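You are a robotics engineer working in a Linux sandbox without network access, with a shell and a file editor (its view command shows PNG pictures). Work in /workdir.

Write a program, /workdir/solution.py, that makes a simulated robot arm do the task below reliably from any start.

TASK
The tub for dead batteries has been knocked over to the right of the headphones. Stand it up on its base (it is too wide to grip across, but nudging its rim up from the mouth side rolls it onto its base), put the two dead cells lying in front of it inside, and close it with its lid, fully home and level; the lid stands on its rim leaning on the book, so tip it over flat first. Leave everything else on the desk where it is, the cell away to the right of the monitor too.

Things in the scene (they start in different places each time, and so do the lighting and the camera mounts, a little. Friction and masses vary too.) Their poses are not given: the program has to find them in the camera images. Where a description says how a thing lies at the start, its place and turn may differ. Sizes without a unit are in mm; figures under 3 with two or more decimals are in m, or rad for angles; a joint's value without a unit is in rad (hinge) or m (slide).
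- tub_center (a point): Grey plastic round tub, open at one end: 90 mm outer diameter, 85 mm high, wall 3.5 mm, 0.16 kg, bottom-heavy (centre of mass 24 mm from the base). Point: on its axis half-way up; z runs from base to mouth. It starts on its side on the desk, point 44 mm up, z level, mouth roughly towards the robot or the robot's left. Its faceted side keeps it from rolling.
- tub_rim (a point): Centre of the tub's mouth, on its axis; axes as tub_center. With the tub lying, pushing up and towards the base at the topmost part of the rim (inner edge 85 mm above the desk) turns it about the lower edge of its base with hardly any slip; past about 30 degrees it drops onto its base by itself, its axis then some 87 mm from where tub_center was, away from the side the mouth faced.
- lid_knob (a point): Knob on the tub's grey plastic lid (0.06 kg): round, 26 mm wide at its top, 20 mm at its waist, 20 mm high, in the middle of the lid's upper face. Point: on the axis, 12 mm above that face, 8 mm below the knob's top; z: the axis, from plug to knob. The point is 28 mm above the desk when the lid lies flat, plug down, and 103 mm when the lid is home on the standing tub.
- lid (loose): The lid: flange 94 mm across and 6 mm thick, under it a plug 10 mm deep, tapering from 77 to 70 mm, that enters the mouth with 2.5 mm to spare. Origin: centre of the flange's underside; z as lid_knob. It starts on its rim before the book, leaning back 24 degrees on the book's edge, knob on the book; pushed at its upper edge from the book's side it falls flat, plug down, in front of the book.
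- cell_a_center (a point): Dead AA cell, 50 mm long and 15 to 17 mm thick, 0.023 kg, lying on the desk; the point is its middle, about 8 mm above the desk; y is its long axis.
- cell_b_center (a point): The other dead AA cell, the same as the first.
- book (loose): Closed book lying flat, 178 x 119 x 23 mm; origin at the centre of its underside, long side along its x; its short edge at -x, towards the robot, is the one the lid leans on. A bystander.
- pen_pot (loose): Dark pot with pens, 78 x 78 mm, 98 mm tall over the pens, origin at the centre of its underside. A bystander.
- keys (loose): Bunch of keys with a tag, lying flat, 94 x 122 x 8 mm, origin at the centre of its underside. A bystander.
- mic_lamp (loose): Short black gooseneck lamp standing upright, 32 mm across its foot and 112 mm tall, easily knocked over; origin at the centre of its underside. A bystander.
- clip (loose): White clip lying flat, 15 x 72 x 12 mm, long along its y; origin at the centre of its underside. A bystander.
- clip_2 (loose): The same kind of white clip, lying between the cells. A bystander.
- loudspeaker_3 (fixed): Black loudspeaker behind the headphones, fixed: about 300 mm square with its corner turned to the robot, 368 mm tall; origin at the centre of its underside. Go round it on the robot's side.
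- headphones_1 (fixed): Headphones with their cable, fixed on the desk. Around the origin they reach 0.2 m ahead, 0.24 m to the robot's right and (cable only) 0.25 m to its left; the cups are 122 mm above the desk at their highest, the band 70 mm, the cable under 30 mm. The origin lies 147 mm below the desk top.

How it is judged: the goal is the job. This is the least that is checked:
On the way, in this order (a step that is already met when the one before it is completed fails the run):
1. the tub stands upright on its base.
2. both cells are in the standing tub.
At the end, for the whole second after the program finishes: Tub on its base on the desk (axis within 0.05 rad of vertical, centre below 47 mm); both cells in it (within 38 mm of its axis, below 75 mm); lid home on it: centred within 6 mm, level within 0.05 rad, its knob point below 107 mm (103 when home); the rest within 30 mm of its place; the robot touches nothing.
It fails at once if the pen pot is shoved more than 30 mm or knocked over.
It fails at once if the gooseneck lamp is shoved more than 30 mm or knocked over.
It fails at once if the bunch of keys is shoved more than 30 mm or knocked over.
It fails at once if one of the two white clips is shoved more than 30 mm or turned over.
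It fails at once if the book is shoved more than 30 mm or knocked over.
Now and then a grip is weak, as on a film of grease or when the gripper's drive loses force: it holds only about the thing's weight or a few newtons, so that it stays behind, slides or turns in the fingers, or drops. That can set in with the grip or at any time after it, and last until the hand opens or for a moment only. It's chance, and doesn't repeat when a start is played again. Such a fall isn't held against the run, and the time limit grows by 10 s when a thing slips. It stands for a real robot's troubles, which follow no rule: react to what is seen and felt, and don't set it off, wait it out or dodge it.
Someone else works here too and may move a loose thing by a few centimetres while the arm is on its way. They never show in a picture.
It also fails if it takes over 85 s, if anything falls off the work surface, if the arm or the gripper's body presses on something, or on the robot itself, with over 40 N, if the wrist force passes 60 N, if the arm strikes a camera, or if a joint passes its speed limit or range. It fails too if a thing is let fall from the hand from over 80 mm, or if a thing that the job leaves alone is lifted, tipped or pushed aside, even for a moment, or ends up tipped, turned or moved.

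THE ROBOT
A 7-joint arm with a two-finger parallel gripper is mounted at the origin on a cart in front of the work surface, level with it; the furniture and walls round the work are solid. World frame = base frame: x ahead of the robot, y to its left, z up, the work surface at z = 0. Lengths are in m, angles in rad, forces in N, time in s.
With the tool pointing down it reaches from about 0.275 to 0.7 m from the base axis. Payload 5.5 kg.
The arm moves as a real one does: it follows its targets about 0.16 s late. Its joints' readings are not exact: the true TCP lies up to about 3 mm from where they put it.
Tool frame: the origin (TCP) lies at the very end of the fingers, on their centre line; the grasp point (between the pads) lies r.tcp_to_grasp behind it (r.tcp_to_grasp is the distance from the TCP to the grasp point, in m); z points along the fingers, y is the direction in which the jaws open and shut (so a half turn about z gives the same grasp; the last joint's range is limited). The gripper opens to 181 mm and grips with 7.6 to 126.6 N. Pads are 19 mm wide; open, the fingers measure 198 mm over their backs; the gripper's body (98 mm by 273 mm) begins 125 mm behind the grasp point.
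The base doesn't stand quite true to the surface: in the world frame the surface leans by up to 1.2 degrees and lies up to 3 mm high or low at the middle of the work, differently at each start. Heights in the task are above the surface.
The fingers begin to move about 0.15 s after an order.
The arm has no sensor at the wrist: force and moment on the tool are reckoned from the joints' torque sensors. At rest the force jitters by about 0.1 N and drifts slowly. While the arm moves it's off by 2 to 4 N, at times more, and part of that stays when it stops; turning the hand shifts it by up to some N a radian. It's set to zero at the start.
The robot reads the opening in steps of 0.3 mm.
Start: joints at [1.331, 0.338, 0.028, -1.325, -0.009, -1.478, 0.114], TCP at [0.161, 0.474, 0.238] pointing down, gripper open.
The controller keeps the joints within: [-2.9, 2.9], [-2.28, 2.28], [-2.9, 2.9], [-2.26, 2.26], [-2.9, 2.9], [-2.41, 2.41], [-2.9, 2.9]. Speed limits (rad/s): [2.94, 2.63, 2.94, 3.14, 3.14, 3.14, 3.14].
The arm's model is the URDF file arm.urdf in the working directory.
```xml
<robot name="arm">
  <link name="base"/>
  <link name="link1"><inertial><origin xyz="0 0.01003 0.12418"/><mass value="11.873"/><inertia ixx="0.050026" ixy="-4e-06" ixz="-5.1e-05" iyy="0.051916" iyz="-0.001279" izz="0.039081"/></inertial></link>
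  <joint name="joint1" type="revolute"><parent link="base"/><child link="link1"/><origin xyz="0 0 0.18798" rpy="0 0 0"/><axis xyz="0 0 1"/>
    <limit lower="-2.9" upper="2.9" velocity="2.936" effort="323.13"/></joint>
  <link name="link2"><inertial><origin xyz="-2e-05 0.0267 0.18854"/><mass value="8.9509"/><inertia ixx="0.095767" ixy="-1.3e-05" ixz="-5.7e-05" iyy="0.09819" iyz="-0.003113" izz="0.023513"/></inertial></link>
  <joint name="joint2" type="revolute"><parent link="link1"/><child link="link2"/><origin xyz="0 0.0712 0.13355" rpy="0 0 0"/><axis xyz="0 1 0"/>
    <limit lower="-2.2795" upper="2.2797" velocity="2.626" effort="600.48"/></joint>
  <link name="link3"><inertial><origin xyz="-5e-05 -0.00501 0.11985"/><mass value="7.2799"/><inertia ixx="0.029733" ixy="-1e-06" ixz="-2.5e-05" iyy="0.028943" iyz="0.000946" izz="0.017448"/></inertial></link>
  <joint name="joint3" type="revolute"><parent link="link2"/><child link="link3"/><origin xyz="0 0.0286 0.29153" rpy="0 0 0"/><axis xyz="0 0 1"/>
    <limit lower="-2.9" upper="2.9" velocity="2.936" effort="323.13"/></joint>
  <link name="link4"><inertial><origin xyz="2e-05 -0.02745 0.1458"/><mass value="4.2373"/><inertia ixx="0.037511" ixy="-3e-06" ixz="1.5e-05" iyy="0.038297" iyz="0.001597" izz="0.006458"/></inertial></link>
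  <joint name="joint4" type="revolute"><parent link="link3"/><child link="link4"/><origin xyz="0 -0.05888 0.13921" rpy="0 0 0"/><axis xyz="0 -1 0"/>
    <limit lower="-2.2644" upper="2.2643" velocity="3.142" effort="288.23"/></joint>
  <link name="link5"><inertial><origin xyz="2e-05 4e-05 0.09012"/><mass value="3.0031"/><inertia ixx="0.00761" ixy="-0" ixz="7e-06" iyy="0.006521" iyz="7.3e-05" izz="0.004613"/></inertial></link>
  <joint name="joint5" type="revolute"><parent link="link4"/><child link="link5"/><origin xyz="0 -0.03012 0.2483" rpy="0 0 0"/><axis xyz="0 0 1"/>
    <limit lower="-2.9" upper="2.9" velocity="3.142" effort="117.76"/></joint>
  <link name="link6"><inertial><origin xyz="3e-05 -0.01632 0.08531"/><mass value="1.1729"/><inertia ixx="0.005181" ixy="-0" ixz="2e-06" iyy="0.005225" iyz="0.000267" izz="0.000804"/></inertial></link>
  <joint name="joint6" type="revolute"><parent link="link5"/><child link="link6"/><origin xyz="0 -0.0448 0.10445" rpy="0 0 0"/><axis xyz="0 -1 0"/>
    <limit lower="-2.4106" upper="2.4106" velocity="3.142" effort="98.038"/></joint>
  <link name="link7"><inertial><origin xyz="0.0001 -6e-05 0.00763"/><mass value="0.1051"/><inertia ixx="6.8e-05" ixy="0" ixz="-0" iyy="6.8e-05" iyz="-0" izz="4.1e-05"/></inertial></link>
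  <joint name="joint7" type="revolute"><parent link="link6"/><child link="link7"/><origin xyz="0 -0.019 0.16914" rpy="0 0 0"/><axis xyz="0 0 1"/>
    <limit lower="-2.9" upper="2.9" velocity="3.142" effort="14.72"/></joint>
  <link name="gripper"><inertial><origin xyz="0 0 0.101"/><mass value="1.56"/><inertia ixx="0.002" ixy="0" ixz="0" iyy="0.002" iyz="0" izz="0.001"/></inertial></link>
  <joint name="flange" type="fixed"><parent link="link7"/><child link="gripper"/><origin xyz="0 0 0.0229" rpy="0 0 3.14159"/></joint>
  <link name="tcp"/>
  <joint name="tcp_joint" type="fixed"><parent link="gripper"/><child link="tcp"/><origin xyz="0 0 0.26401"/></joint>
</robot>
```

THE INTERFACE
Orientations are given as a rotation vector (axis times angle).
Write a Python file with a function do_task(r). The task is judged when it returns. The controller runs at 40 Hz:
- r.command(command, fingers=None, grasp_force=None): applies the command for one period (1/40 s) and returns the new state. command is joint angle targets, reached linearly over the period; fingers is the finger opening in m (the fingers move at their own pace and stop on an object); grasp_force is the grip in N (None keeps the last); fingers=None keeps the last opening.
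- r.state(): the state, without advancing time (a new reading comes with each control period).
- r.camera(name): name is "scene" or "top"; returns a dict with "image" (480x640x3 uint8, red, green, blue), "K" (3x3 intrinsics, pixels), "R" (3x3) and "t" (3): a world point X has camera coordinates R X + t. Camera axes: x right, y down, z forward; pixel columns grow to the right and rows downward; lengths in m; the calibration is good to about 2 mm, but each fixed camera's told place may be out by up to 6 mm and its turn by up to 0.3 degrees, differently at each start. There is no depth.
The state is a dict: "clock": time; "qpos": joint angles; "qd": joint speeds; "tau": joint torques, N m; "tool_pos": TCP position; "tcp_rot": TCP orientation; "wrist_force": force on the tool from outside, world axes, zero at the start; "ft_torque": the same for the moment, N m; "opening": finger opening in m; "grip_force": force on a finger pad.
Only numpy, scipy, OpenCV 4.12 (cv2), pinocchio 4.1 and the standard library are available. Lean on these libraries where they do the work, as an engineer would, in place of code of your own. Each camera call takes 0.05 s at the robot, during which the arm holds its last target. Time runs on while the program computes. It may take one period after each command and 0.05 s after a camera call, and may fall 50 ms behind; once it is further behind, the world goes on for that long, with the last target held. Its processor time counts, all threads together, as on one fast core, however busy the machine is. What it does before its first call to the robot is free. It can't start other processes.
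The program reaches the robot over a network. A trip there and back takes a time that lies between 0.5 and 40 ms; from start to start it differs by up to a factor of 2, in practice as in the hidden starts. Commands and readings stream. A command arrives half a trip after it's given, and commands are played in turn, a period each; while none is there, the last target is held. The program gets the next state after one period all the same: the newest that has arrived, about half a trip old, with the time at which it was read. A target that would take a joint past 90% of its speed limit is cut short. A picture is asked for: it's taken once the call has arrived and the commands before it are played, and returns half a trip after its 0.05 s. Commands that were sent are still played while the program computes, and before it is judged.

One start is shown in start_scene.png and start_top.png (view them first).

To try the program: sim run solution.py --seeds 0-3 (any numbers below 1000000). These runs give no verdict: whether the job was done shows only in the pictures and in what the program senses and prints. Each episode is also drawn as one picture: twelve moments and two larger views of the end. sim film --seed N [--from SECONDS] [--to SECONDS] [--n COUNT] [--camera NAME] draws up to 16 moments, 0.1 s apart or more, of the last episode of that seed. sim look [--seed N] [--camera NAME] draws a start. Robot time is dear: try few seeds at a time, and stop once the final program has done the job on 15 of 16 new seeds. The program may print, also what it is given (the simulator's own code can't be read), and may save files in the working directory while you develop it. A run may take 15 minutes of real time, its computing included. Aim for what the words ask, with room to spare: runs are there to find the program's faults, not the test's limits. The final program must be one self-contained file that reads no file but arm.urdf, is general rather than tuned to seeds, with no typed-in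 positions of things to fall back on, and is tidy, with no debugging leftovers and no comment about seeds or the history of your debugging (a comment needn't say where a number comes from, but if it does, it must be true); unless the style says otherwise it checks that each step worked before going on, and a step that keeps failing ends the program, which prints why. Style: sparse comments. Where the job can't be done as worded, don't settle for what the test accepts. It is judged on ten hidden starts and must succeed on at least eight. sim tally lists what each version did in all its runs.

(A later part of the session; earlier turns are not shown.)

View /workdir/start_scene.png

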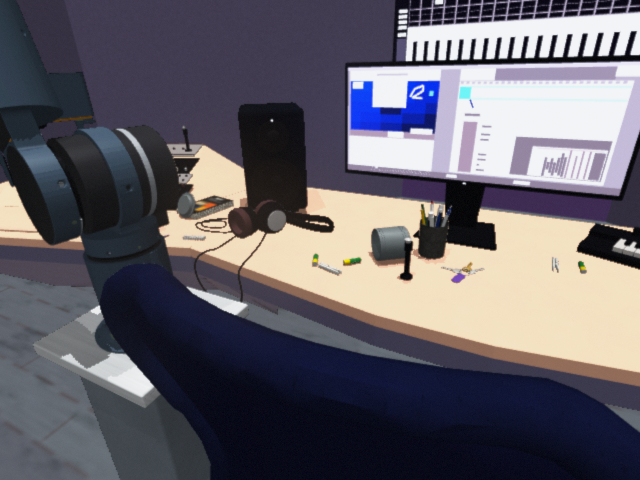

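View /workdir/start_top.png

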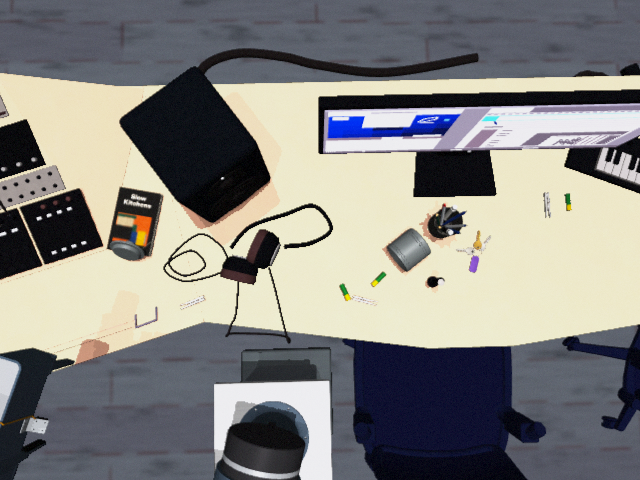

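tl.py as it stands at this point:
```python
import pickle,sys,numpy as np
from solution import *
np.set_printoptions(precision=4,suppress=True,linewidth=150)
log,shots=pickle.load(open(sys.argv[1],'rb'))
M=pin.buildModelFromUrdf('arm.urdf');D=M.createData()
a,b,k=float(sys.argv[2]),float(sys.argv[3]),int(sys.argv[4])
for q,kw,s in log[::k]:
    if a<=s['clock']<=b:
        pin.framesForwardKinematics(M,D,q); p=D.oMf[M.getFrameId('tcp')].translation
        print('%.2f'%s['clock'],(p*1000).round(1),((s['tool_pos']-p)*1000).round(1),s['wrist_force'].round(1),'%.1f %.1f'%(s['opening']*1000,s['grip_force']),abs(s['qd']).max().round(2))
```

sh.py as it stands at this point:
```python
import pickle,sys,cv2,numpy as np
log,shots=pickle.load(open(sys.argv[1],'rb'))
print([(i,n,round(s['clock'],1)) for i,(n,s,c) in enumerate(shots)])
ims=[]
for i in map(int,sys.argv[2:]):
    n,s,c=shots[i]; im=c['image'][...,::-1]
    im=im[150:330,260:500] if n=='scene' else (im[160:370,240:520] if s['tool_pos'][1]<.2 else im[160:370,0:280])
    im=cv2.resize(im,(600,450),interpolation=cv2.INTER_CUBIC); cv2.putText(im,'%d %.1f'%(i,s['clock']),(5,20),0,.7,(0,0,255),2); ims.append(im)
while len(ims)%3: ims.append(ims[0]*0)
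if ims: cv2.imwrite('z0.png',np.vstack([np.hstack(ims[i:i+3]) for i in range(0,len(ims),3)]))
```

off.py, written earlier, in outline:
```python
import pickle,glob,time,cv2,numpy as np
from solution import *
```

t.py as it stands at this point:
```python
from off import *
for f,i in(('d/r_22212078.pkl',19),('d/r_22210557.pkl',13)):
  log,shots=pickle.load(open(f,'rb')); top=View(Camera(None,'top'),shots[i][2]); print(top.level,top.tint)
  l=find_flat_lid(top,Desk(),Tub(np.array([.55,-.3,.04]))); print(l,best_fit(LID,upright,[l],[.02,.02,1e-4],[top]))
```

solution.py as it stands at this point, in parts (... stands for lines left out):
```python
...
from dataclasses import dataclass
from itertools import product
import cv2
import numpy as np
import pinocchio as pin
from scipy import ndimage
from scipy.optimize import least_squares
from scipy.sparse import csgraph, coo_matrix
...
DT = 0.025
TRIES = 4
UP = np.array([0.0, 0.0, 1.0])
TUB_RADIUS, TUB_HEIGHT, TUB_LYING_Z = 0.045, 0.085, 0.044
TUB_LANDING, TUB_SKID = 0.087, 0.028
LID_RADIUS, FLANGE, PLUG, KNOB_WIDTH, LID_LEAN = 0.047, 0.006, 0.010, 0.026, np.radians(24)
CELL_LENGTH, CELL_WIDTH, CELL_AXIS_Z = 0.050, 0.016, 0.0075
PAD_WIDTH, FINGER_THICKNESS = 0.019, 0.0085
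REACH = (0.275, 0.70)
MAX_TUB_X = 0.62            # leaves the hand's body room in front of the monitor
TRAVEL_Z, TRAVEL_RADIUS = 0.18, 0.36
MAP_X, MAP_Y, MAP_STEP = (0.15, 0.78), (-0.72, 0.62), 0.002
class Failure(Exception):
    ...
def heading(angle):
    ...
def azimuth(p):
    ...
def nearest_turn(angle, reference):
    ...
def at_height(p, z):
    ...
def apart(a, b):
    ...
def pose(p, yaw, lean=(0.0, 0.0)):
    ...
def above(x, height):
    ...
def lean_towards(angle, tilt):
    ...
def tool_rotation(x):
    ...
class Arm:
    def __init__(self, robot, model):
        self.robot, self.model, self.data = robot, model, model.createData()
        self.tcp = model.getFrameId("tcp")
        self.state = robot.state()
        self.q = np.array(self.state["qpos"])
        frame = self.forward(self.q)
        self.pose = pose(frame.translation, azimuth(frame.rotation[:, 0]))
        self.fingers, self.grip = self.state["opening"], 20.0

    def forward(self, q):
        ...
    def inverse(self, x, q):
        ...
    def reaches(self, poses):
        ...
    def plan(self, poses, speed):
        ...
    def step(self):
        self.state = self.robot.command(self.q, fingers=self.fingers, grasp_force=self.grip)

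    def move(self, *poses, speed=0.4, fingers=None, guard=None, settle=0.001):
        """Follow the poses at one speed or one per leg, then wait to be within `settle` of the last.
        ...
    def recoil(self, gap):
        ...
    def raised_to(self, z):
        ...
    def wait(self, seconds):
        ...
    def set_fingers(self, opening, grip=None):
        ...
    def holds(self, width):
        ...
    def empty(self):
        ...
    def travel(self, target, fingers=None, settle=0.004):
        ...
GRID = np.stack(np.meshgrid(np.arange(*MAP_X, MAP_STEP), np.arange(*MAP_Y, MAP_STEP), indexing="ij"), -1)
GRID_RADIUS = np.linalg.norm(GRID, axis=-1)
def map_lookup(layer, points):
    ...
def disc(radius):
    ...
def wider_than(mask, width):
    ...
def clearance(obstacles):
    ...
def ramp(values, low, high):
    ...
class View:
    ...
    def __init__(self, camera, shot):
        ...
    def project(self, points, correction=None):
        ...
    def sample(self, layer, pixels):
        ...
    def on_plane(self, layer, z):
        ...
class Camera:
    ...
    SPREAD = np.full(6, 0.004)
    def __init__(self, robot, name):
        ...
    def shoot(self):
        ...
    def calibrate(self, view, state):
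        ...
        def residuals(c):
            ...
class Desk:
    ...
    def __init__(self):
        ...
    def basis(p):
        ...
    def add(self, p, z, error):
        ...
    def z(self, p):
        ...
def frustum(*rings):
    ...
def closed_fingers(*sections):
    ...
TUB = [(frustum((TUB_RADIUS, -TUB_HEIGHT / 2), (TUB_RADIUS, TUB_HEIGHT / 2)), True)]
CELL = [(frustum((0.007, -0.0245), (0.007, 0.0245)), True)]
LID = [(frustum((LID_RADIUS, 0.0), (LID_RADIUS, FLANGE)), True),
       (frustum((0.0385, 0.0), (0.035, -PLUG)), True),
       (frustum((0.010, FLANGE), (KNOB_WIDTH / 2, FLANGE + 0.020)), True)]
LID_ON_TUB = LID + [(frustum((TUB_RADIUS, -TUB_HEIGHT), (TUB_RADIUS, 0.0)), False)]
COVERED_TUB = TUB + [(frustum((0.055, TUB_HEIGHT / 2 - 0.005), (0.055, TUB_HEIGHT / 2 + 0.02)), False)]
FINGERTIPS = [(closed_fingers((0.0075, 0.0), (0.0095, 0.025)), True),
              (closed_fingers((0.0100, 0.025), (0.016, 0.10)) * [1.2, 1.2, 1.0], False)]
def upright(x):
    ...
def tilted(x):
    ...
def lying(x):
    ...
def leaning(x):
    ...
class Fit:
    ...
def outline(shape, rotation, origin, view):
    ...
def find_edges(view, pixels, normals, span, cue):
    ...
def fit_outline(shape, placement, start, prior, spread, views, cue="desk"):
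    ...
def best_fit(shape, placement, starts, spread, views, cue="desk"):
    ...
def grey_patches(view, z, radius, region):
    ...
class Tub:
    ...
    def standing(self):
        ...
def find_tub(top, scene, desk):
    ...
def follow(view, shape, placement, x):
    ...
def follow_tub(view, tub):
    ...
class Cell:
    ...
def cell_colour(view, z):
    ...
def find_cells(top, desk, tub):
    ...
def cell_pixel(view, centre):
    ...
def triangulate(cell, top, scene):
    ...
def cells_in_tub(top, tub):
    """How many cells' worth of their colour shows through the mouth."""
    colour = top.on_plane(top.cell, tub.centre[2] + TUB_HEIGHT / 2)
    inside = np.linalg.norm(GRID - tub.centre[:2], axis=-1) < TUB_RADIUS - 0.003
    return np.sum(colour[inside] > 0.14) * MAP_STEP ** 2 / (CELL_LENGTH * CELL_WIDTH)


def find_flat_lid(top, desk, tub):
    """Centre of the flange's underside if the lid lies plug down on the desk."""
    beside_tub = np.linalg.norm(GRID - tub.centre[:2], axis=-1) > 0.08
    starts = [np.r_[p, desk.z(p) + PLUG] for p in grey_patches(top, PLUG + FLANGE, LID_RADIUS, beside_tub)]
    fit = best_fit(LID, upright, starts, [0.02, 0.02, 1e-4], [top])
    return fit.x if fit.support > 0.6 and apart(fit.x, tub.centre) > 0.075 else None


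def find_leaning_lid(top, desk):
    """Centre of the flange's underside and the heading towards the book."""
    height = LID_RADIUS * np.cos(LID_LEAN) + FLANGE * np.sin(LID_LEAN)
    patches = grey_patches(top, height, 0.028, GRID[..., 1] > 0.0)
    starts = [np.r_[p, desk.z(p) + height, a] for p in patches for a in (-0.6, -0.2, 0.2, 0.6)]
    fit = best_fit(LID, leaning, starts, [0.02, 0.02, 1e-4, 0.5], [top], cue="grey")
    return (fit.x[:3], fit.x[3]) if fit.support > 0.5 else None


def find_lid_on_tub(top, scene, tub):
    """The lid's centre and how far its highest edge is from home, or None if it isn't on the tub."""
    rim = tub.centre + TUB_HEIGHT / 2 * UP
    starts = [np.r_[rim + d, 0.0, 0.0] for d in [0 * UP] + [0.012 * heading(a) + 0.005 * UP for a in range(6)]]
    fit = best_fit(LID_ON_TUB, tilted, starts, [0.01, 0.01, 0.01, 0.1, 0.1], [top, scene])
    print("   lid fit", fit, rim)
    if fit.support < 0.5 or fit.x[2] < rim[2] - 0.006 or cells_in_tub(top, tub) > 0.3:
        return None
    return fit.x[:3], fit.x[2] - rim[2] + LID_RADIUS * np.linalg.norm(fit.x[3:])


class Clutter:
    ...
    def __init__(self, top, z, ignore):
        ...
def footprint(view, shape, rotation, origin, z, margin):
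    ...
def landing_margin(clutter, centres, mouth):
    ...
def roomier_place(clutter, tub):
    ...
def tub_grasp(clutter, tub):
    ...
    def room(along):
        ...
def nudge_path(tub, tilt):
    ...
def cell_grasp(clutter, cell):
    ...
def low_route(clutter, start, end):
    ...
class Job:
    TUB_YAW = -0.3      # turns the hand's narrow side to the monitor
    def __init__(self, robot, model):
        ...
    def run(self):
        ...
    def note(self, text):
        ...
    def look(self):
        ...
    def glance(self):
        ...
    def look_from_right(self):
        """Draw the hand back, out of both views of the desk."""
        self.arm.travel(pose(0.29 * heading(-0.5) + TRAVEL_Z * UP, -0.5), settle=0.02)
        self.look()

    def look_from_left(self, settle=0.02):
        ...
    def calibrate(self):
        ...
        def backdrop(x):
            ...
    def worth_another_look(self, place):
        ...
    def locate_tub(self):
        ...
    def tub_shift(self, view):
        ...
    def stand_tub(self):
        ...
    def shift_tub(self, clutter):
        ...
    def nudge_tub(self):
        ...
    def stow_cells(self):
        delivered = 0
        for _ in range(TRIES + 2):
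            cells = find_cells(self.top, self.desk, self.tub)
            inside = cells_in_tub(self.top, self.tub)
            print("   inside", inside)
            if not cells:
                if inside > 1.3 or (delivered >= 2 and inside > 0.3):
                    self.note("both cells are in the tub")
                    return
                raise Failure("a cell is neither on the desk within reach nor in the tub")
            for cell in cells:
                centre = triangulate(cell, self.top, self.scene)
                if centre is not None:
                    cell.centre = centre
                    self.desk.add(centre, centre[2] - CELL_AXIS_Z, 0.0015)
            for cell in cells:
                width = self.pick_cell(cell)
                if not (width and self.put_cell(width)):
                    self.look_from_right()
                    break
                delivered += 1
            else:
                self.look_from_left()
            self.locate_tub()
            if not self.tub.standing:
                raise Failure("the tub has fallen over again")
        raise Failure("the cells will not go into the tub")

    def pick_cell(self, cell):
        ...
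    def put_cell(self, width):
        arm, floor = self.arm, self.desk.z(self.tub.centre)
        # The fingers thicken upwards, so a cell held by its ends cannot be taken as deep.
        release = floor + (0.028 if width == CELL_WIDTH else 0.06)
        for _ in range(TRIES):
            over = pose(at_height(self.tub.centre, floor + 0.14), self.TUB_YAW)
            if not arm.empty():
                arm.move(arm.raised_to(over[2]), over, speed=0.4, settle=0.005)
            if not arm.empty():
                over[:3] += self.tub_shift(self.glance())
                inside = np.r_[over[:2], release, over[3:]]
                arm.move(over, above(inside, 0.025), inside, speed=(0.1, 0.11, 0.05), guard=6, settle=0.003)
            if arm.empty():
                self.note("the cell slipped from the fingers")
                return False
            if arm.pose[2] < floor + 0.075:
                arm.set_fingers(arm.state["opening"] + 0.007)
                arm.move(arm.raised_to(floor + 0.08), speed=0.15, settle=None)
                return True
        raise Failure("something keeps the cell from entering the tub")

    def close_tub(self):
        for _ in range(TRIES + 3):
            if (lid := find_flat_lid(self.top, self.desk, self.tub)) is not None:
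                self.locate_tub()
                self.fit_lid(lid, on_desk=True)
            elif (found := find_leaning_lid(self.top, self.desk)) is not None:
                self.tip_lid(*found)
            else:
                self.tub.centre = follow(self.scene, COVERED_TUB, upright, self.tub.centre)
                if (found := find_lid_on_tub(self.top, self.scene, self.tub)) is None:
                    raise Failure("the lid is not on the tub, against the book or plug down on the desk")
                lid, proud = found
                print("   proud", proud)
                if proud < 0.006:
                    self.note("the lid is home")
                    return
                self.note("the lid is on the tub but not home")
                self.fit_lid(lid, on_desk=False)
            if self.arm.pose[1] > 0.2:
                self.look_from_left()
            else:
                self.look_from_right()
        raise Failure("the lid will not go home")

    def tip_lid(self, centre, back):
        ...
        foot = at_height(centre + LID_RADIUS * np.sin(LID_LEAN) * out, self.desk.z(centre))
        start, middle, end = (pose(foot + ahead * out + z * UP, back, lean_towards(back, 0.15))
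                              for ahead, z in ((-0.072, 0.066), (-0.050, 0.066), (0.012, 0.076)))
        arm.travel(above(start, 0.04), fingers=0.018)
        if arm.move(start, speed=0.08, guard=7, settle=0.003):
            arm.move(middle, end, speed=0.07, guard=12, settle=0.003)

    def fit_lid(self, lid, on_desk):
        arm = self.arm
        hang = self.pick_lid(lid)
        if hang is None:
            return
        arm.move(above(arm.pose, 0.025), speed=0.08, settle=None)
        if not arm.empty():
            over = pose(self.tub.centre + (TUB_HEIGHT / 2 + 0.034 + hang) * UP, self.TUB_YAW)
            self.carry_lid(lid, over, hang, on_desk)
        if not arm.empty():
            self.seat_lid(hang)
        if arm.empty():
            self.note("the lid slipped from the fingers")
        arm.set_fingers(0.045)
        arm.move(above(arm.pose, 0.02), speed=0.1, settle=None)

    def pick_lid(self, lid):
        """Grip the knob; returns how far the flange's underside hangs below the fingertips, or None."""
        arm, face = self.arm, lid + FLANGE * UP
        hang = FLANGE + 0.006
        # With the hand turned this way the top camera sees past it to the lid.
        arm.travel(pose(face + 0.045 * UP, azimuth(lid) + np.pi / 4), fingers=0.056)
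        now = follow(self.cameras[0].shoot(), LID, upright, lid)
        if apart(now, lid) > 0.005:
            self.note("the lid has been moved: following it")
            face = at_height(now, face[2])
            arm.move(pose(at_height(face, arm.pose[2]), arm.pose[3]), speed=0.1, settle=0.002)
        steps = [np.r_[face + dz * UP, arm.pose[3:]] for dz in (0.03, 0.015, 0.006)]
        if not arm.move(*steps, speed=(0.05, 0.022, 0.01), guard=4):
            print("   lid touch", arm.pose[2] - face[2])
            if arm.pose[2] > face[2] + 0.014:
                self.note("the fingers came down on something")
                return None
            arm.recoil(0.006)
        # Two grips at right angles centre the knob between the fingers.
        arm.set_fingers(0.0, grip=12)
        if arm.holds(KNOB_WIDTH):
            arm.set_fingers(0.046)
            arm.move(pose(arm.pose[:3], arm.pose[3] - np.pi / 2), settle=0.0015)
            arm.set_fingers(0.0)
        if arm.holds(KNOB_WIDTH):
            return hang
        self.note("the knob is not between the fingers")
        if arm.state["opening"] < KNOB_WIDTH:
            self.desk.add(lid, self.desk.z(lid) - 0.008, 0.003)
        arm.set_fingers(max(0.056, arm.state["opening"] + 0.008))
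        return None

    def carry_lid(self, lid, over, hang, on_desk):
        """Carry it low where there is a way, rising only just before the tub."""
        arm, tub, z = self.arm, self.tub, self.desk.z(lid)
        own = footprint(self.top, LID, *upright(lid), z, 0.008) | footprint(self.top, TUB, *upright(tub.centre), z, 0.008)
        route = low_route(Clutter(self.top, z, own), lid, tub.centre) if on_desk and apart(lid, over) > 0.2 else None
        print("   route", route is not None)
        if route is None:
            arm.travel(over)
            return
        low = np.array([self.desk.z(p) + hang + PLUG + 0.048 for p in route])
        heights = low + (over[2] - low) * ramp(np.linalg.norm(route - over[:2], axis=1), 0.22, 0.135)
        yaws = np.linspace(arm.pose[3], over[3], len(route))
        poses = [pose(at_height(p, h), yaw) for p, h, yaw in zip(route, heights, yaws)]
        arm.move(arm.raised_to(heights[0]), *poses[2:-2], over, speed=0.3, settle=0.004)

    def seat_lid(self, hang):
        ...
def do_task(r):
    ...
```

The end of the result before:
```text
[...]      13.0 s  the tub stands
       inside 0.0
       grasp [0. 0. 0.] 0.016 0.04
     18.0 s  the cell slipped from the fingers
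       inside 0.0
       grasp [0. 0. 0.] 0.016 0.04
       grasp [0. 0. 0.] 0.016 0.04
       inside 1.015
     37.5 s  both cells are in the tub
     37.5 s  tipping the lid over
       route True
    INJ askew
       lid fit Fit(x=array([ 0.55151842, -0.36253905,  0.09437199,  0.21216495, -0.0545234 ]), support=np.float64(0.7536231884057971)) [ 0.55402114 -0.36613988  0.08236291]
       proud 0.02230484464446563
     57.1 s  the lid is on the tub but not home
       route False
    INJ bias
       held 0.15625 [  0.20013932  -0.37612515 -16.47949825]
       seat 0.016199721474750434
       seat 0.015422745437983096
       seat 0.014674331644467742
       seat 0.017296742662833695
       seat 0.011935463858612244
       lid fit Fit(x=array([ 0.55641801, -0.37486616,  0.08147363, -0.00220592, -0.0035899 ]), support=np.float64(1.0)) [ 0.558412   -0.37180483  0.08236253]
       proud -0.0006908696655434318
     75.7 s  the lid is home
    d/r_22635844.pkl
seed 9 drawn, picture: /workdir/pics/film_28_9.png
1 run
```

```bash
cd /workdir; cat > sh2.py <<'E'
import pickle,sys,cv2,numpy as np
ims=[]
for a in sys.argv[1:]:
    f,ii=a.split(':'); log,shots=pickle.load(open(f,'rb'))
    for i in map(int,ii.split(',')):
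        n,s,c=shots[i]; im=c['image'][...,::-1]
        im=im[160:310,160:460] if n=='scene' else im[180:360,90:450]
        im=cv2.resize(im,(900,450),interpolation=cv2.INTER_CUBIC); cv2.putText(im,'%s %d %.1f'%(f[-8:-4],i,s['clock']),(5,20),0,.7,(0,0,255),2); ims.append(im)
while len(ims)%2: ims.append(ims[0]*0)
cv2.imwrite('z0.png',np.vstack([np.hstack(ims[i:i+2]) for i in range(0,len(ims),2)]))
E
python3 sh2.py d/r_22534158.pkl:-5,-4,-2,-1 d/r_22530381.pkl:-2,-1 d/r_22635844.pkl:-6,-3; python3 tl.py d/r_22534158.pkl 52 58 5;python3 tl.py d/r_22635844.pkl 15.5 18.2 4; python3 sh.py d/r_22534158.pkl
```

View /workdir/z0.png

```text
52.12 [420.2 389.6  56.1] [0.7 0.2 7.9] [-1.  -1.4  2. ] 55.9 0.0 0.11
52.24 [420.2 389.6  52.7] [ 0.1 -0.4  4.6] [-1.3 -0.1  1.8] 55.9 0.0 0.09
52.37 [420.2 389.6  50. ] [-0.1 -0.4  3.1] [-2.6 -0.1  2. ] 55.9 0.0 0.06
52.49 [420.2 389.6  47.2] [ 0.2 -0.2  3.3] [-1.1 -0.4  1.8] 55.9 0.0 0.05
52.62 [420.2 389.6  44.5] [ 0.2 -0.1  3.5] [-1.9 -0.2  1.1] 55.9 0.0 0.05
52.74 [420.2 389.6  41.7] [ 0.2 -0.1  3.4] [-1.1  0.6 -0.6] 55.9 0.0 0.05
52.87 [420.2 389.6  39.7] [ 0.1 -0.2  2.6] [-0.6  0.7 -0.5] 55.9 0.0 0.05
52.99 [420.2 389.6  38.4] [ 0.  -0.2  1.7] [-1.2 -0.  -0.7] 55.9 0.0 0.03
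53.12 [420.2 389.6  37.1] [ 0.1 -0.2  1.5] [-1.3  0.3 -0.5] 55.9 0.0 0.02
53.24 [420.2 389.6  35.9] [ 0.2 -0.1  1.6] [-1.7  0.9 -0.4] 55.9 0.0 0.02
53.37 [420.2 389.6  34.6] [ 0.1 -0.1  1.6] [-2.1  1.1 -0.1] 55.9 0.0 0.02
53.49 [420.2 389.6  33.4] [ 0.1 -0.1  1.5] [-2.4  1.4  0.7] 55.9 0.0 0.02
53.62 [420.2 389.6  32.1] [ 0.1 -0.1  1.5] [-2.4  1.   1.1] 55.9 0.0 0.02
53.74 [420.2 389.6  31.3] [ 0.1 -0.2  1.1] [-3.3  0.5  1.2] 55.9 0.0 0.02
53.87 [420.2 389.6  31.2] [ 0.1 -0.2  0.2] [-3.2  1.   1.6] 55.9 0.0 0.01
53.99 [420.2 389.6  31.2] [ 0.1 -0.2  0. ] [-3.   0.9  1.7] 54.4 0.0 0.0
54.12 [420.2 389.6  31.2] [ 0.1 -0.1  0. ] [-3.1  0.9  1.7] 32.5 0.0 0.0
54.24 [420.2 389.6  31.2] [ 0.1 -0.1  0. ] [-3.1  1.   1.4] 25.2 12.0 0.0
54.37 [420.2 389.6  31.2] [ 0.1 -0.1  0. ] [-3.   0.9  1.4] 25.2 12.0 0.0
54.49 [420.2 389.6  31.2] [ 0.1 -0.1  0. ] [-3.1  1.   1.6] 41.6 0.0 0.0
54.62 [420.2 389.6  31.2] [ 0.1 -0.1  0. ] [-3.1  1.   1.6] 45.6 0.0 0.0
54.74 [420.2 389.6  31.2] [ 0.1 -0.1  0. ] [-3.2  0.9  1.6] 45.9 0.0 0.0
54.87 [420.2 389.6  31.2] [ 0.1 -0.1  0. ] [-2.9  1.3  1.7] 45.9 0.0 0.28
54.99 [420.2 389.6  31.2] [ 0.1 -0.1  0. ] [-1.2  0.4 -0. ] 45.9 0.0 0.89
55.12 [420.2 389.6  31.2] [ 0.1 -0.1  0. ] [-0.2 -0.1 -0.4] 45.9 0.0 1.48
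55.24 [420.2 389.6  31.2] [ 0.1 -0.1  0. ] [0.6 0.2 0.7] 45.9 0.0 1.71
55.37 [420.2 389.6  31.2] [ 0.1 -0.1  0. ] [ 1.7 -1.4  1.6] 45.9 0.0 1.77
55.49 [420.2 389.6  31.2] [ 0.1 -0.1  0. ] [-0.6 -0.3  1.4] 45.9 0.0 1.79
55.62 [420.2 389.6  31.2] [ 0.1 -0.1  0. ] [1.6 0.2 0.9] 45.9 0.0 1.78
55.74 [420.2 389.6  31.2] [ 0.1 -0.1  0. ] [ 0.5 -1.5  0.6] 45.9 0.0 1.54
55.87 [420.2 389.6  31.2] [ 0.1 -0.1  0. ] [-0.4 -3.8  0.1] 45.9 0.0 0.9
55.99 [420.2 389.6  31.2] [ 0.1 -0.1  0. ] [-0.2 -3.3 -0.9] 45.9 0.0 0.31
56.12 [420.2 389.6  31.2] [ 0.1 -0.1  0. ] [-0.6 -2.1 -0.8] 45.9 0.0 0.09
56.24 [420.2 389.6  31.2] [ 0.1 -0.1  0. ] [-1.2 -2.6 -1. ] 45.9 0.0 0.02
56.37 [420.2 389.6  31.2] [ 0.1 -0.1  0. ] [-0.9 -2.6 -0.7] 44.4 0.0 0.01
56.49 [420.2 389.6  31.2] [ 0.1 -0.1  0. ] [-0.3 -2.1 -1.2] 25.2 12.1 0.0
56.62 [420.2 389.6  32.1] [ 0.1 -0.1 -0.8] [-1.2 -2.5 -1.2] 25.2 12.0 0.0
56.74 [420.2 389.6  40.2] [ 0.1 -0.1 -9. ] [-1.2 -2.6 -0.9] 25.5 5.6 0.0
56.87 [420.2 389.6  50.2] [ -3.7  -4.4 -17.4] [-2.2 -2.5 -2.8] 25.5 5.5 0.18
56.99 [420.2 389.6  56. ] [ -2.3  -2.9 -12.2] [ 0.6 -2.   0.1] 14.0 0.0 0.16
57.12 [420.2 389.6  56.2] [ 0.1 -0.1 -2.2] [-0.2 -1.3  0.8] 0.9 0.0 0.06
57.24 [420.2 389.6  56.2] [ 0.1 -0.2 -0.2] [ 0.4 -1.3  0.1] 5.2 0.0 0.02
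57.37 [420.2 389.6  56.2] [-0.  -0.3  0. ] [ 0.6 -0.6 -0.1] 29.5 0.0 0.01
57.49 [420.2 389.6  56.2] [ 0.1 -0.2  0.2] [ 0.7 -1.  -0.4] 43.8 0.0 0.0
57.62 [420.2 389.6  56.6] [ 0.1 -0.1 -0.1] [ 0.6 -1.  -0.3] 45.0 0.0 0.0
57.74 [420.2 389.6  64.9] [-0.2 -0.5 -8.1] [ 0.9 -0.4 -0.4] 45.0 0.0 0.07
57.87 [420.2 389.6  75.1] [ -0.9  -1.3 -13.1] [-0.6 -1.  -1.2] 45.0 0.0 0.18
57.99 [420.2 389.6  76.4] [ 0.4  0.2 -4. ] [-1.2 -2.5 -0.8] 45.0 0.0 0.1
15.51 [ 311.7 -305.     6.6] [0.  0.4 1.3] [-3.2 -1.7 -0.9] 40.1 0.0 0.04
15.61 [ 311.7 -305.     5.8] [0.2 0.2 1.2] [-2.8 -1.6 -1.1] 40.1 0.0 0.03
15.71 [ 311.7 -305.     5.5] [0.4 0.1 0.9] [-2.4 -1.7 -0.9] 40.1 0.0 0.02
15.81 [ 311.7 -305.     5.5] [0.3 0.2 0.3] [-2.3 -1.  -0.8] 40.1 0.0 0.01
15.91 [ 311.7 -305.     5.5] [0.3 0.2 0.1] [-2.2 -0.9 -0.7] 40.1 0.0 0.0
16.01 [ 311.7 -305.     5.5] [0.3 0.2 0. ] [-2.3 -1.  -0.6] 26.4 0.0 0.0
16.11 [ 311.7 -305.     5.5] [0.3 0.2 0. ] [-2.3 -0.9 -0.7] 16.4 20.0 0.0
16.21 [ 311.7 -305.     7.3] [ 0.3  0.2 -1.8] [-2.3 -1.  -0.6] 16.4 20.0 0.0
16.31 [ 311.7 -305.    14.4] [ 0.3  0.2 -9. ] [-1.8 -1.4 -0.9] 16.7 3.3 0.01
16.41 [ 311.7 -305.    22.2] [ -3.9   3.4 -15.2] [-2.9 -2.2 -1.8] 16.7 1.4 0.2
16.51 [ 311.7 -305.    25.4] [ -4.7   4.  -11.5] [-4.5 -2.  -1.9] 13.7 1.2 0.17
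16.61 [ 311.7 -305.    26. ] [-0.9  1.1 -4. ] [-3.5 -3.2 -3.1] 1.8 0.0 0.1
16.71 [ 311.7 -305.    33.2] [ 0.   0.4 -7.7] [-3.5 -2.5 -3.1] 0.6 0.0 0.09
16.81 [ 311.7 -305.    55.2] [ -1.7   1.7 -25.7] [-3.7 -2.6 -4.3] 0.6 0.0 0.3
16.91 [ 312.8 -305.3   89.5] [ -4.1   3.  -45.8] [-2.8 -2.8 -4.8] 0.6 0.0 0.63
17.01 [ 322.  -307.7  119.8] [-12.1   4.5 -48.5] [-3.7 -2.1 -3.2] 0.6 0.0 0.86
17.11 [ 346.1 -314.   134.9] [-28.6   6.  -30.8] [-5.2 -1.5 -1.5] 0.6 0.0 0.79
17.21 [ 381.8 -323.3  138. ] [-45.5   8.   -8.5] [-7.   0.  -1.2] 0.6 0.0 0.92
17.31 [ 420.4 -333.4  138.1] [-54.3   9.4   4.6] [-5.2 -2.8 -0.5] 0.6 0.0 1.09
17.41 [ 459.1 -343.5  138.1] [-58.   10.6   6.9] [-3.9 -0.7 -0.2] 0.6 0.0 1.23
17.51 [ 497.2 -353.4  138.1] [-59.   11.2   6. ] [-3.5 -1.6 -1.3] 0.6 0.0 1.38
17.61 [ 528.7 -361.6  138.1] [-52.6   9.5   5.8] [-3.6 -1.4 -2.6] 0.6 0.0 1.5
17.71 [ 545.6 -366.   138.1] [-35.1   4.9   5. ] [-2.  -1.3 -0.3] 0.6 0.0 1.34
17.81 [ 549.9 -367.1  138.1] [-16.    0.2   2. ] [-3.  -1.6 -1.4] 0.6 0.0 0.82
17.91 [ 550.  -367.1  138.1] [-6.  -2.  -0.4] [-4.  -2.2 -2.3] 0.6 0.0 0.31
18.01 [ 550.  -367.1  138.1] [-3.2 -2.4  0.7] [-3.7 -1.3 -1.1] 0.6 0.0 0.08
18.11 [ 549.9 -367.   141.3] [-1.9 -2.1 -0.8] [-3.3 -1.5 -1.8] 0.6 0.0 0.04
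[(0, 'top', 1.9), (1, 'scene', 2.0), (2, 'top', 5.0), (3, 'scene', 5.1), (4, 'scene', 7.1), (5, 'top', 12.9), (6, 'scene', 13.0), (7, 'scene', 14.2), (8, 'top', 18.3), (9, 'scene', 18.4), (10, 'scene', 20.1), (11, 'top', 25.4), (12, 'scene', 25.5), (13, 'scene', 27.2), (14, 'scene', 31.3), (15, 'scene', 35.4), (16, 'scene', 39.0), (17, 'top', 44.1), (18, 'scene', 44.1), (19, 'top', 49.2), (20, 'scene', 49.2), (21, 'top', 51.7), (22, 'top', 59.2), (23, 'scene', 59.3), (24, 'top', 61.8), (25, 'top', 72.7), (26, 'scene', 72.7), (27, 'top', 74.3), (28, 'top', 77.0), (29, 'scene', 77.0)]
```

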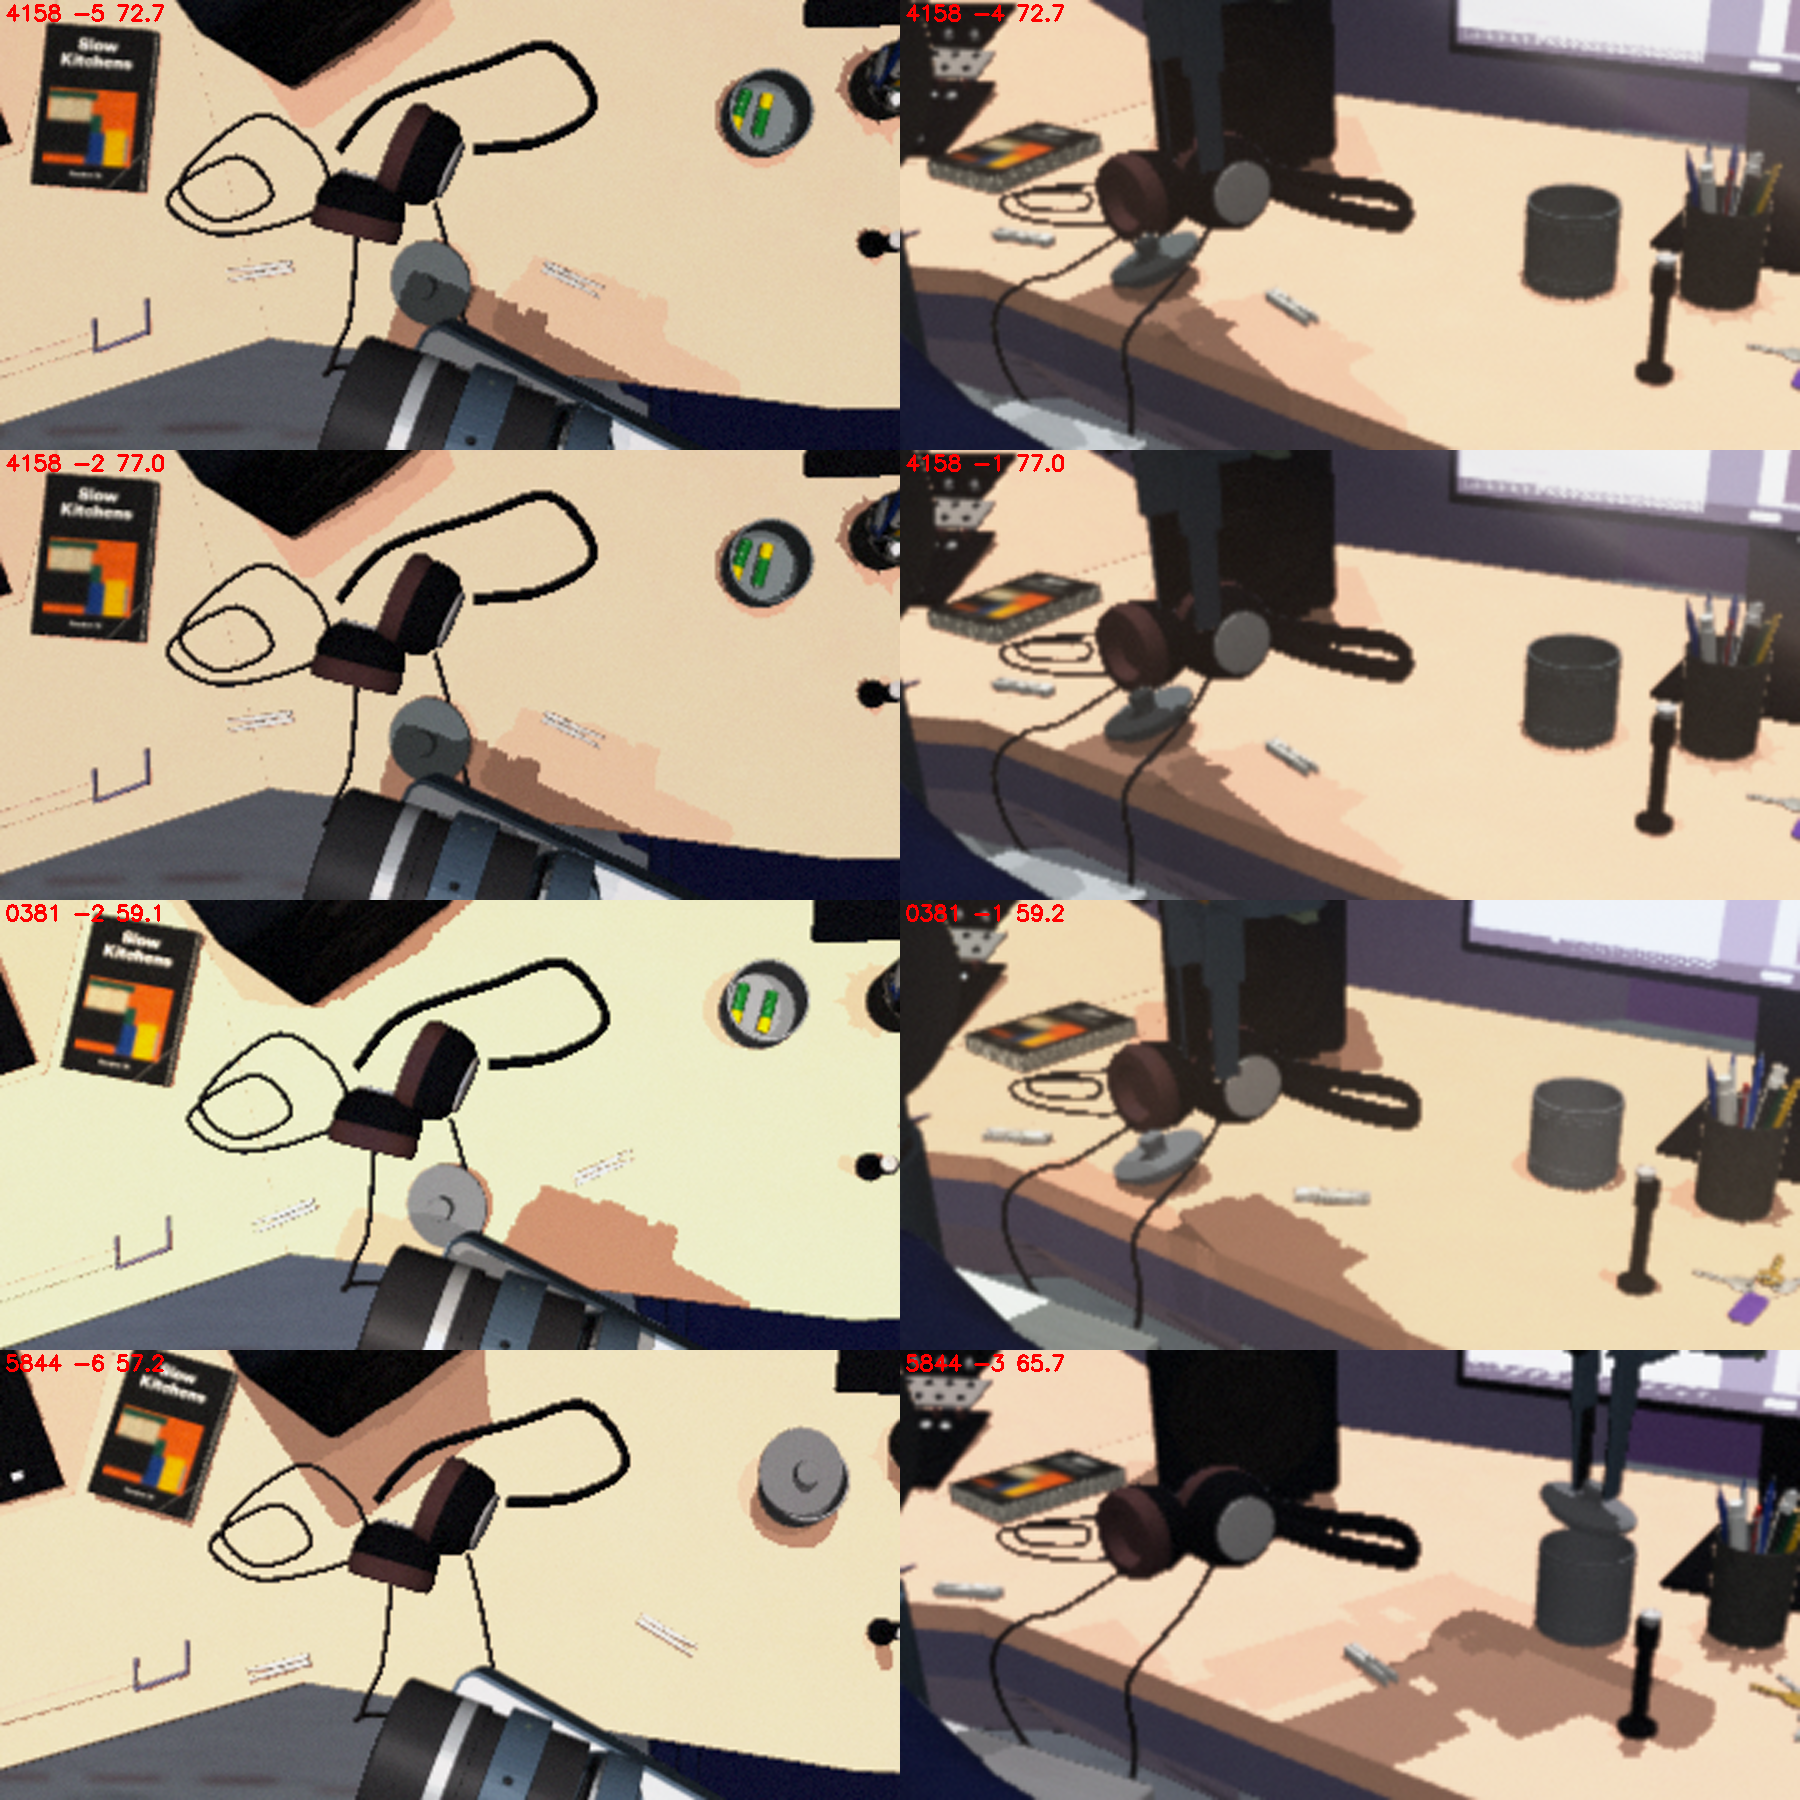

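```bash
cd /workdir; python3 - <<'E'
s=open('solution.py').read()
def rep(a,b,n=1):
    global s
    assert s.count(a)==n,(a,s.count(a)); s=s.replace(a,b)
def between(a,b,new):
    global s
    i=s.index(a);j=s.index(b,i); s=s[:i]+new+s[j:]
rep("pose(0.29 * heading(-0.5) + TRAVEL_Z * UP, -0.5)","pose(0.29 * heading(-0.6) + TRAVEL_Z * UP, 0.0)")
between("def find_flat_lid","def find_leaning_lid",'''def find_fallen_lid(top, scene, desk, tub):
    """Centre and tilt of the lid if it lies plug down on the desk, flat or propped on something low."""
    beside_tub = np.linalg.norm(GRID - tub.centre[:2], axis=-1) > 0.08
    starts = [np.r_[p, desk.z(p) + PLUG] for p in grey_patches(top, PLUG + FLANGE, LID_RADIUS, beside_tub)]
    flat = best_fit(LID, upright, starts, [0.02, 0.02, 1e-4], [top])
    if flat.support < 0.45 or apart(flat.x, tub.centre) < 0.075:
        return None
    level = np.r_[flat.x, 0.0, 0.0]
    starts = [np.r_[flat.x + 0.012 * UP, 0.3 * heading(a)[:2]] for a in np.arange(6) * np.pi / 3]
    propped = best_fit(LID, tilted, starts, [0.01, 0.01, 0.01, 0.2, 0.2], [top, scene])
    as_level = best_fit(LID, tilted, [level], [0.01, 0.01, 0.004, 1e-3, 1e-3], [top, scene])
    print("   fallen", flat, propped, as_level)
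    if propped.support > max(0.65, as_level.support + 0.1) and 0.1 < np.linalg.norm(propped.x[3:]) < 0.6:
        return propped.x
    return level if flat.support > 0.6 else None


''')
rep('''"""The lid's centre and how far''','''"""The lid's centre and tilt, and how far''')
rep("return fit.x[:3], fit.x[2] - rim[2]","return fit.x, fit.x[2] - rim[2]")
rep("find_flat_lid(self.top, self.desk, self.tub)","find_fallen_lid(self.top, self.scene, self.desk, self.tub)")
between("    def pick_lid","    def carry_lid",'''    def pick_lid(self, lid):
        """Grip the knob; returns how far the flange's underside hangs below the fingertips, or None."""
        arm, centre, tilt = self.arm, lid[:3], lid[3:]
        hang, askew = FLANGE + 0.006, np.linalg.norm(tilt) > 0.1
        if askew:
            yaw = nearest_turn(azimuth(tilt) + np.pi / 2, azimuth(centre))
            lean = next((share * tilt for share in (1.0, 0.7, 0.4)
                         if arm.reaches([pose(centre + hang * UP, yaw, share * tilt)])), np.zeros(2))
            axis = tilted(lid)[0][:, 2]
        else:
            # With the hand turned this way the top camera sees past it to the lid.
            yaw, lean, axis = azimuth(centre) + np.pi / 4, np.zeros(2), UP
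        grip = pose(centre + hang * axis, yaw, lean)
        back = np.r_[-tool_rotation(grip)[:, 2], 0.0, 0.0, 0.0]
        arm.travel(grip + 0.04 * back, fingers=0.056)
        if not askew:
            now = follow(self.cameras[0].shoot(), LID, upright, centre)
            if apart(now, centre) > 0.005:
                self.note("the lid has been moved: following it")
                grip[:2] = now[:2]
                arm.move(grip + 0.04 * back, speed=0.1, settle=0.002)
        if not arm.move(grip + 0.024 * back, grip + 0.009 * back, grip, speed=(0.05, 0.022, 0.01), guard=4):
            print("   lid touch", arm.pose[2] - grip[2])
            if arm.pose[2] > grip[2] + 0.008:
                self.note("the fingers came down on something")
                return None
            arm.recoil(hang - FLANGE)
        arm.set_fingers(0.0, grip=12)
        if arm.holds(KNOB_WIDTH) and not askew:
            # A second grip at right angles centres the knob along the pads too.
            arm.set_fingers(0.046)
            arm.move(pose(arm.pose[:3], yaw - np.pi / 2), settle=0.0015)
            arm.set_fingers(0.0)
        if arm.holds(KNOB_WIDTH):
            return hang
        self.note("the knob is not between the fingers")
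        if arm.empty():
            self.desk.add(centre, self.desk.z(centre) - 0.008, 0.003)
        arm.set_fingers(max(0.056, arm.state["opening"] + 0.008))
        return None

''')
between("    def carry_lid","        if route is None",'''    def carry_lid(self, lid, over, hang):
        """Carry it low where there is a way, rising only just before the tub."""
        arm, tub, z = self.arm, self.tub, self.desk.z(lid)
        if apart(lid, over) < 0.06:
            arm.move(arm.raised_to(over[2]), over, speed=0.1, settle=0.003)
            return
        own = (footprint(self.top, LID, *tilted(lid), z, 0.008)
               | footprint(self.top, TUB, *upright(tub.centre), z, 0.008))
        route = low_route(Clutter(self.top, z, own), lid, tub.centre) if apart(lid, over) > 0.2 else None
        print("   route", route is not None)
''')
rep("self.fit_lid(lid, on_desk=True)","self.fit_lid(lid)");rep("self.fit_lid(lid, on_desk=False)","self.fit_lid(lid)");rep("def fit_lid(self, lid, on_desk)","def fit_lid(self, lid)");rep("hang, on_desk)","hang)")
rep('''        yaws = np.linspace(arm.pose[3], over[3], len(route))
        poses = [pose(at_height(p, h), yaw) for p, h, yaw in zip(route, heights, yaws)]
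        arm.move(arm.raised_to(heights[0]), *poses[2:-2]''','''        yaws = np.linspace(arm.pose[3], over[3], len(route))
        poses = [pose(at_height(p, h), yaw) for p, h, yaw in zip(route, heights, yaws)]
        arm.move(arm.raised_to(heights[0]), *poses[2:-2]''')
rep('''grasp_force=self.grip)
''','''grasp_force=self.grip)
        if not self.empty():
            self.last_held = self.state["tool_pos"]
''')
rep('''self.state["opening"], 20.0
''','''self.state["opening"], 20.0
        self.last_held = self.state["tool_pos"]
''')
rep('''                if not (width and self.put_cell(width)):
                    self.look_from_right()
                    break
                delivered += 1
''','''                placed = width and self.put_cell(width)
                if width and apart(self.arm.last_held, self.tub.centre) < TUB_RADIUS:
                    delivered += 1
                if not placed:
                    self.look_from_right()
                    break
''')
rep('''                over[:3] += self.tub_shift(self.glance())
                inside''','''                over[:3] += self.tub_shift(self.glance())
                inside''')
rep("if width and apart(","if placed or (width and apart("); rep("self.tub.centre) < TUB_RADIUS:\n","self.tub.centre) < TUB_RADIUS):\n")
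open('solution.py','w').write(s)
E
cat > t.py <<'E'
from off import *
ims=[]
for f,i in(('d/r_22534158.pkl',25),('d/r_22534158.pkl',28),('d/r_22530381.pkl',-2),('d/r_22534158.pkl',19),('d/r_22534158.pkl',17),('d/r_22212078.pkl',19)):
  log,shots=pickle.load(open(f,'rb')); cams={n:Camera(None,n) for n in('top','scene')}
  for k in(0,2,3): n,s,c=shots[k]; cams[n].calibrate(View(cams[n],c),s)
  top,scene=[View(cams[n],c) for n,s,c in (shots[i],shots[i+1])]
  l=find_fallen_lid(top,scene,Desk(),Tub(np.array([.57,-.35,.04]))); print(l, find_leaning_lid(top,Desk()))
  if l is not None: ims+=[draw(v,LID,*tilted(l)) for v in(top,scene)]
while len(ims)%4: ims.append(ims[0]*0)
cv2.imwrite('z0.png',np.vstack([np.hstack(ims[i:i+4]) for i in range(0,len(ims),4)]))
E
python3 t.py
```

View /workdir/z0.png

```text
   fallen Fit(x=array([0.3801, 0.0073, 0.01  ]), support=np.float64(0.6)) Fit(x=array([ 0.38  ,  0.0062,  0.0221, -0.3175, -0.1521]), support=np.float64(0.7317073170731707)) Fit(x=array([ 0.3808,  0.0061,  0.0125, -0.    ,  0.    ]), support=np.float64(0.3389830508474576))
[ 0.38    0.0062  0.0221 -0.3175 -0.1521] None
   fallen Fit(x=array([0.3713, 0.009 , 0.01  ]), support=np.float64(0.4727272727272727)) Fit(x=array([ 0.3718,  0.0073,  0.0215, -0.2908, -0.139 ]), support=np.float64(0.7295081967213115)) Fit(x=array([ 0.3715,  0.0084,  0.0129, -0.    ,  0.    ]), support=np.float64(0.3162393162393162))
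[ 0.3718  0.0073  0.0215 -0.2908 -0.139 ] None
   fallen Fit(x=array([0.3701, 0.0062, 0.01  ]), support=np.float64(0.5740740740740741)) Fit(x=array([ 0.3703,  0.0063,  0.0174, -0.3163, -0.1291]), support=np.float64(0.7666666666666667)) Fit(x=array([ 0.3705,  0.0054,  0.0133, -0.    ,  0.    ]), support=np.float64(0.3893805309734513))
[ 0.3703  0.0063  0.0174 -0.3163 -0.1291] None
   fallen Fit(x=array([0.4205, 0.3929, 0.01  ]), support=np.float64(0.9636363636363636)) Fit(x=array([0.4202, 0.3899, 0.0181, 0.0818, 0.011 ]), support=np.float64(0.7540983606557377)) Fit(x=array([0.4204, 0.3904, 0.0165, 0.    , 0.    ]), support=np.float64(0.6991869918699187))
[0.4205 0.3929 0.01   0.     0.    ] None
None (array([0.4908, 0.3856, 0.0454]), np.float64(-0.09987851113725714))
   fallen Fit(x=array([0.4712, 0.4019, 0.01  ]), support=np.float64(1.0)) Fit(x=array([ 0.471 ,  0.3991,  0.0164,  0.0271, -0.0161]), support=np.float64(0.85)) Fit(x=array([ 0.4711,  0.3993,  0.0161,  0.    , -0.    ]), support=np.float64(0.8416666666666667))
[0.4712 0.4019 0.01   0.     0.    ] None
```

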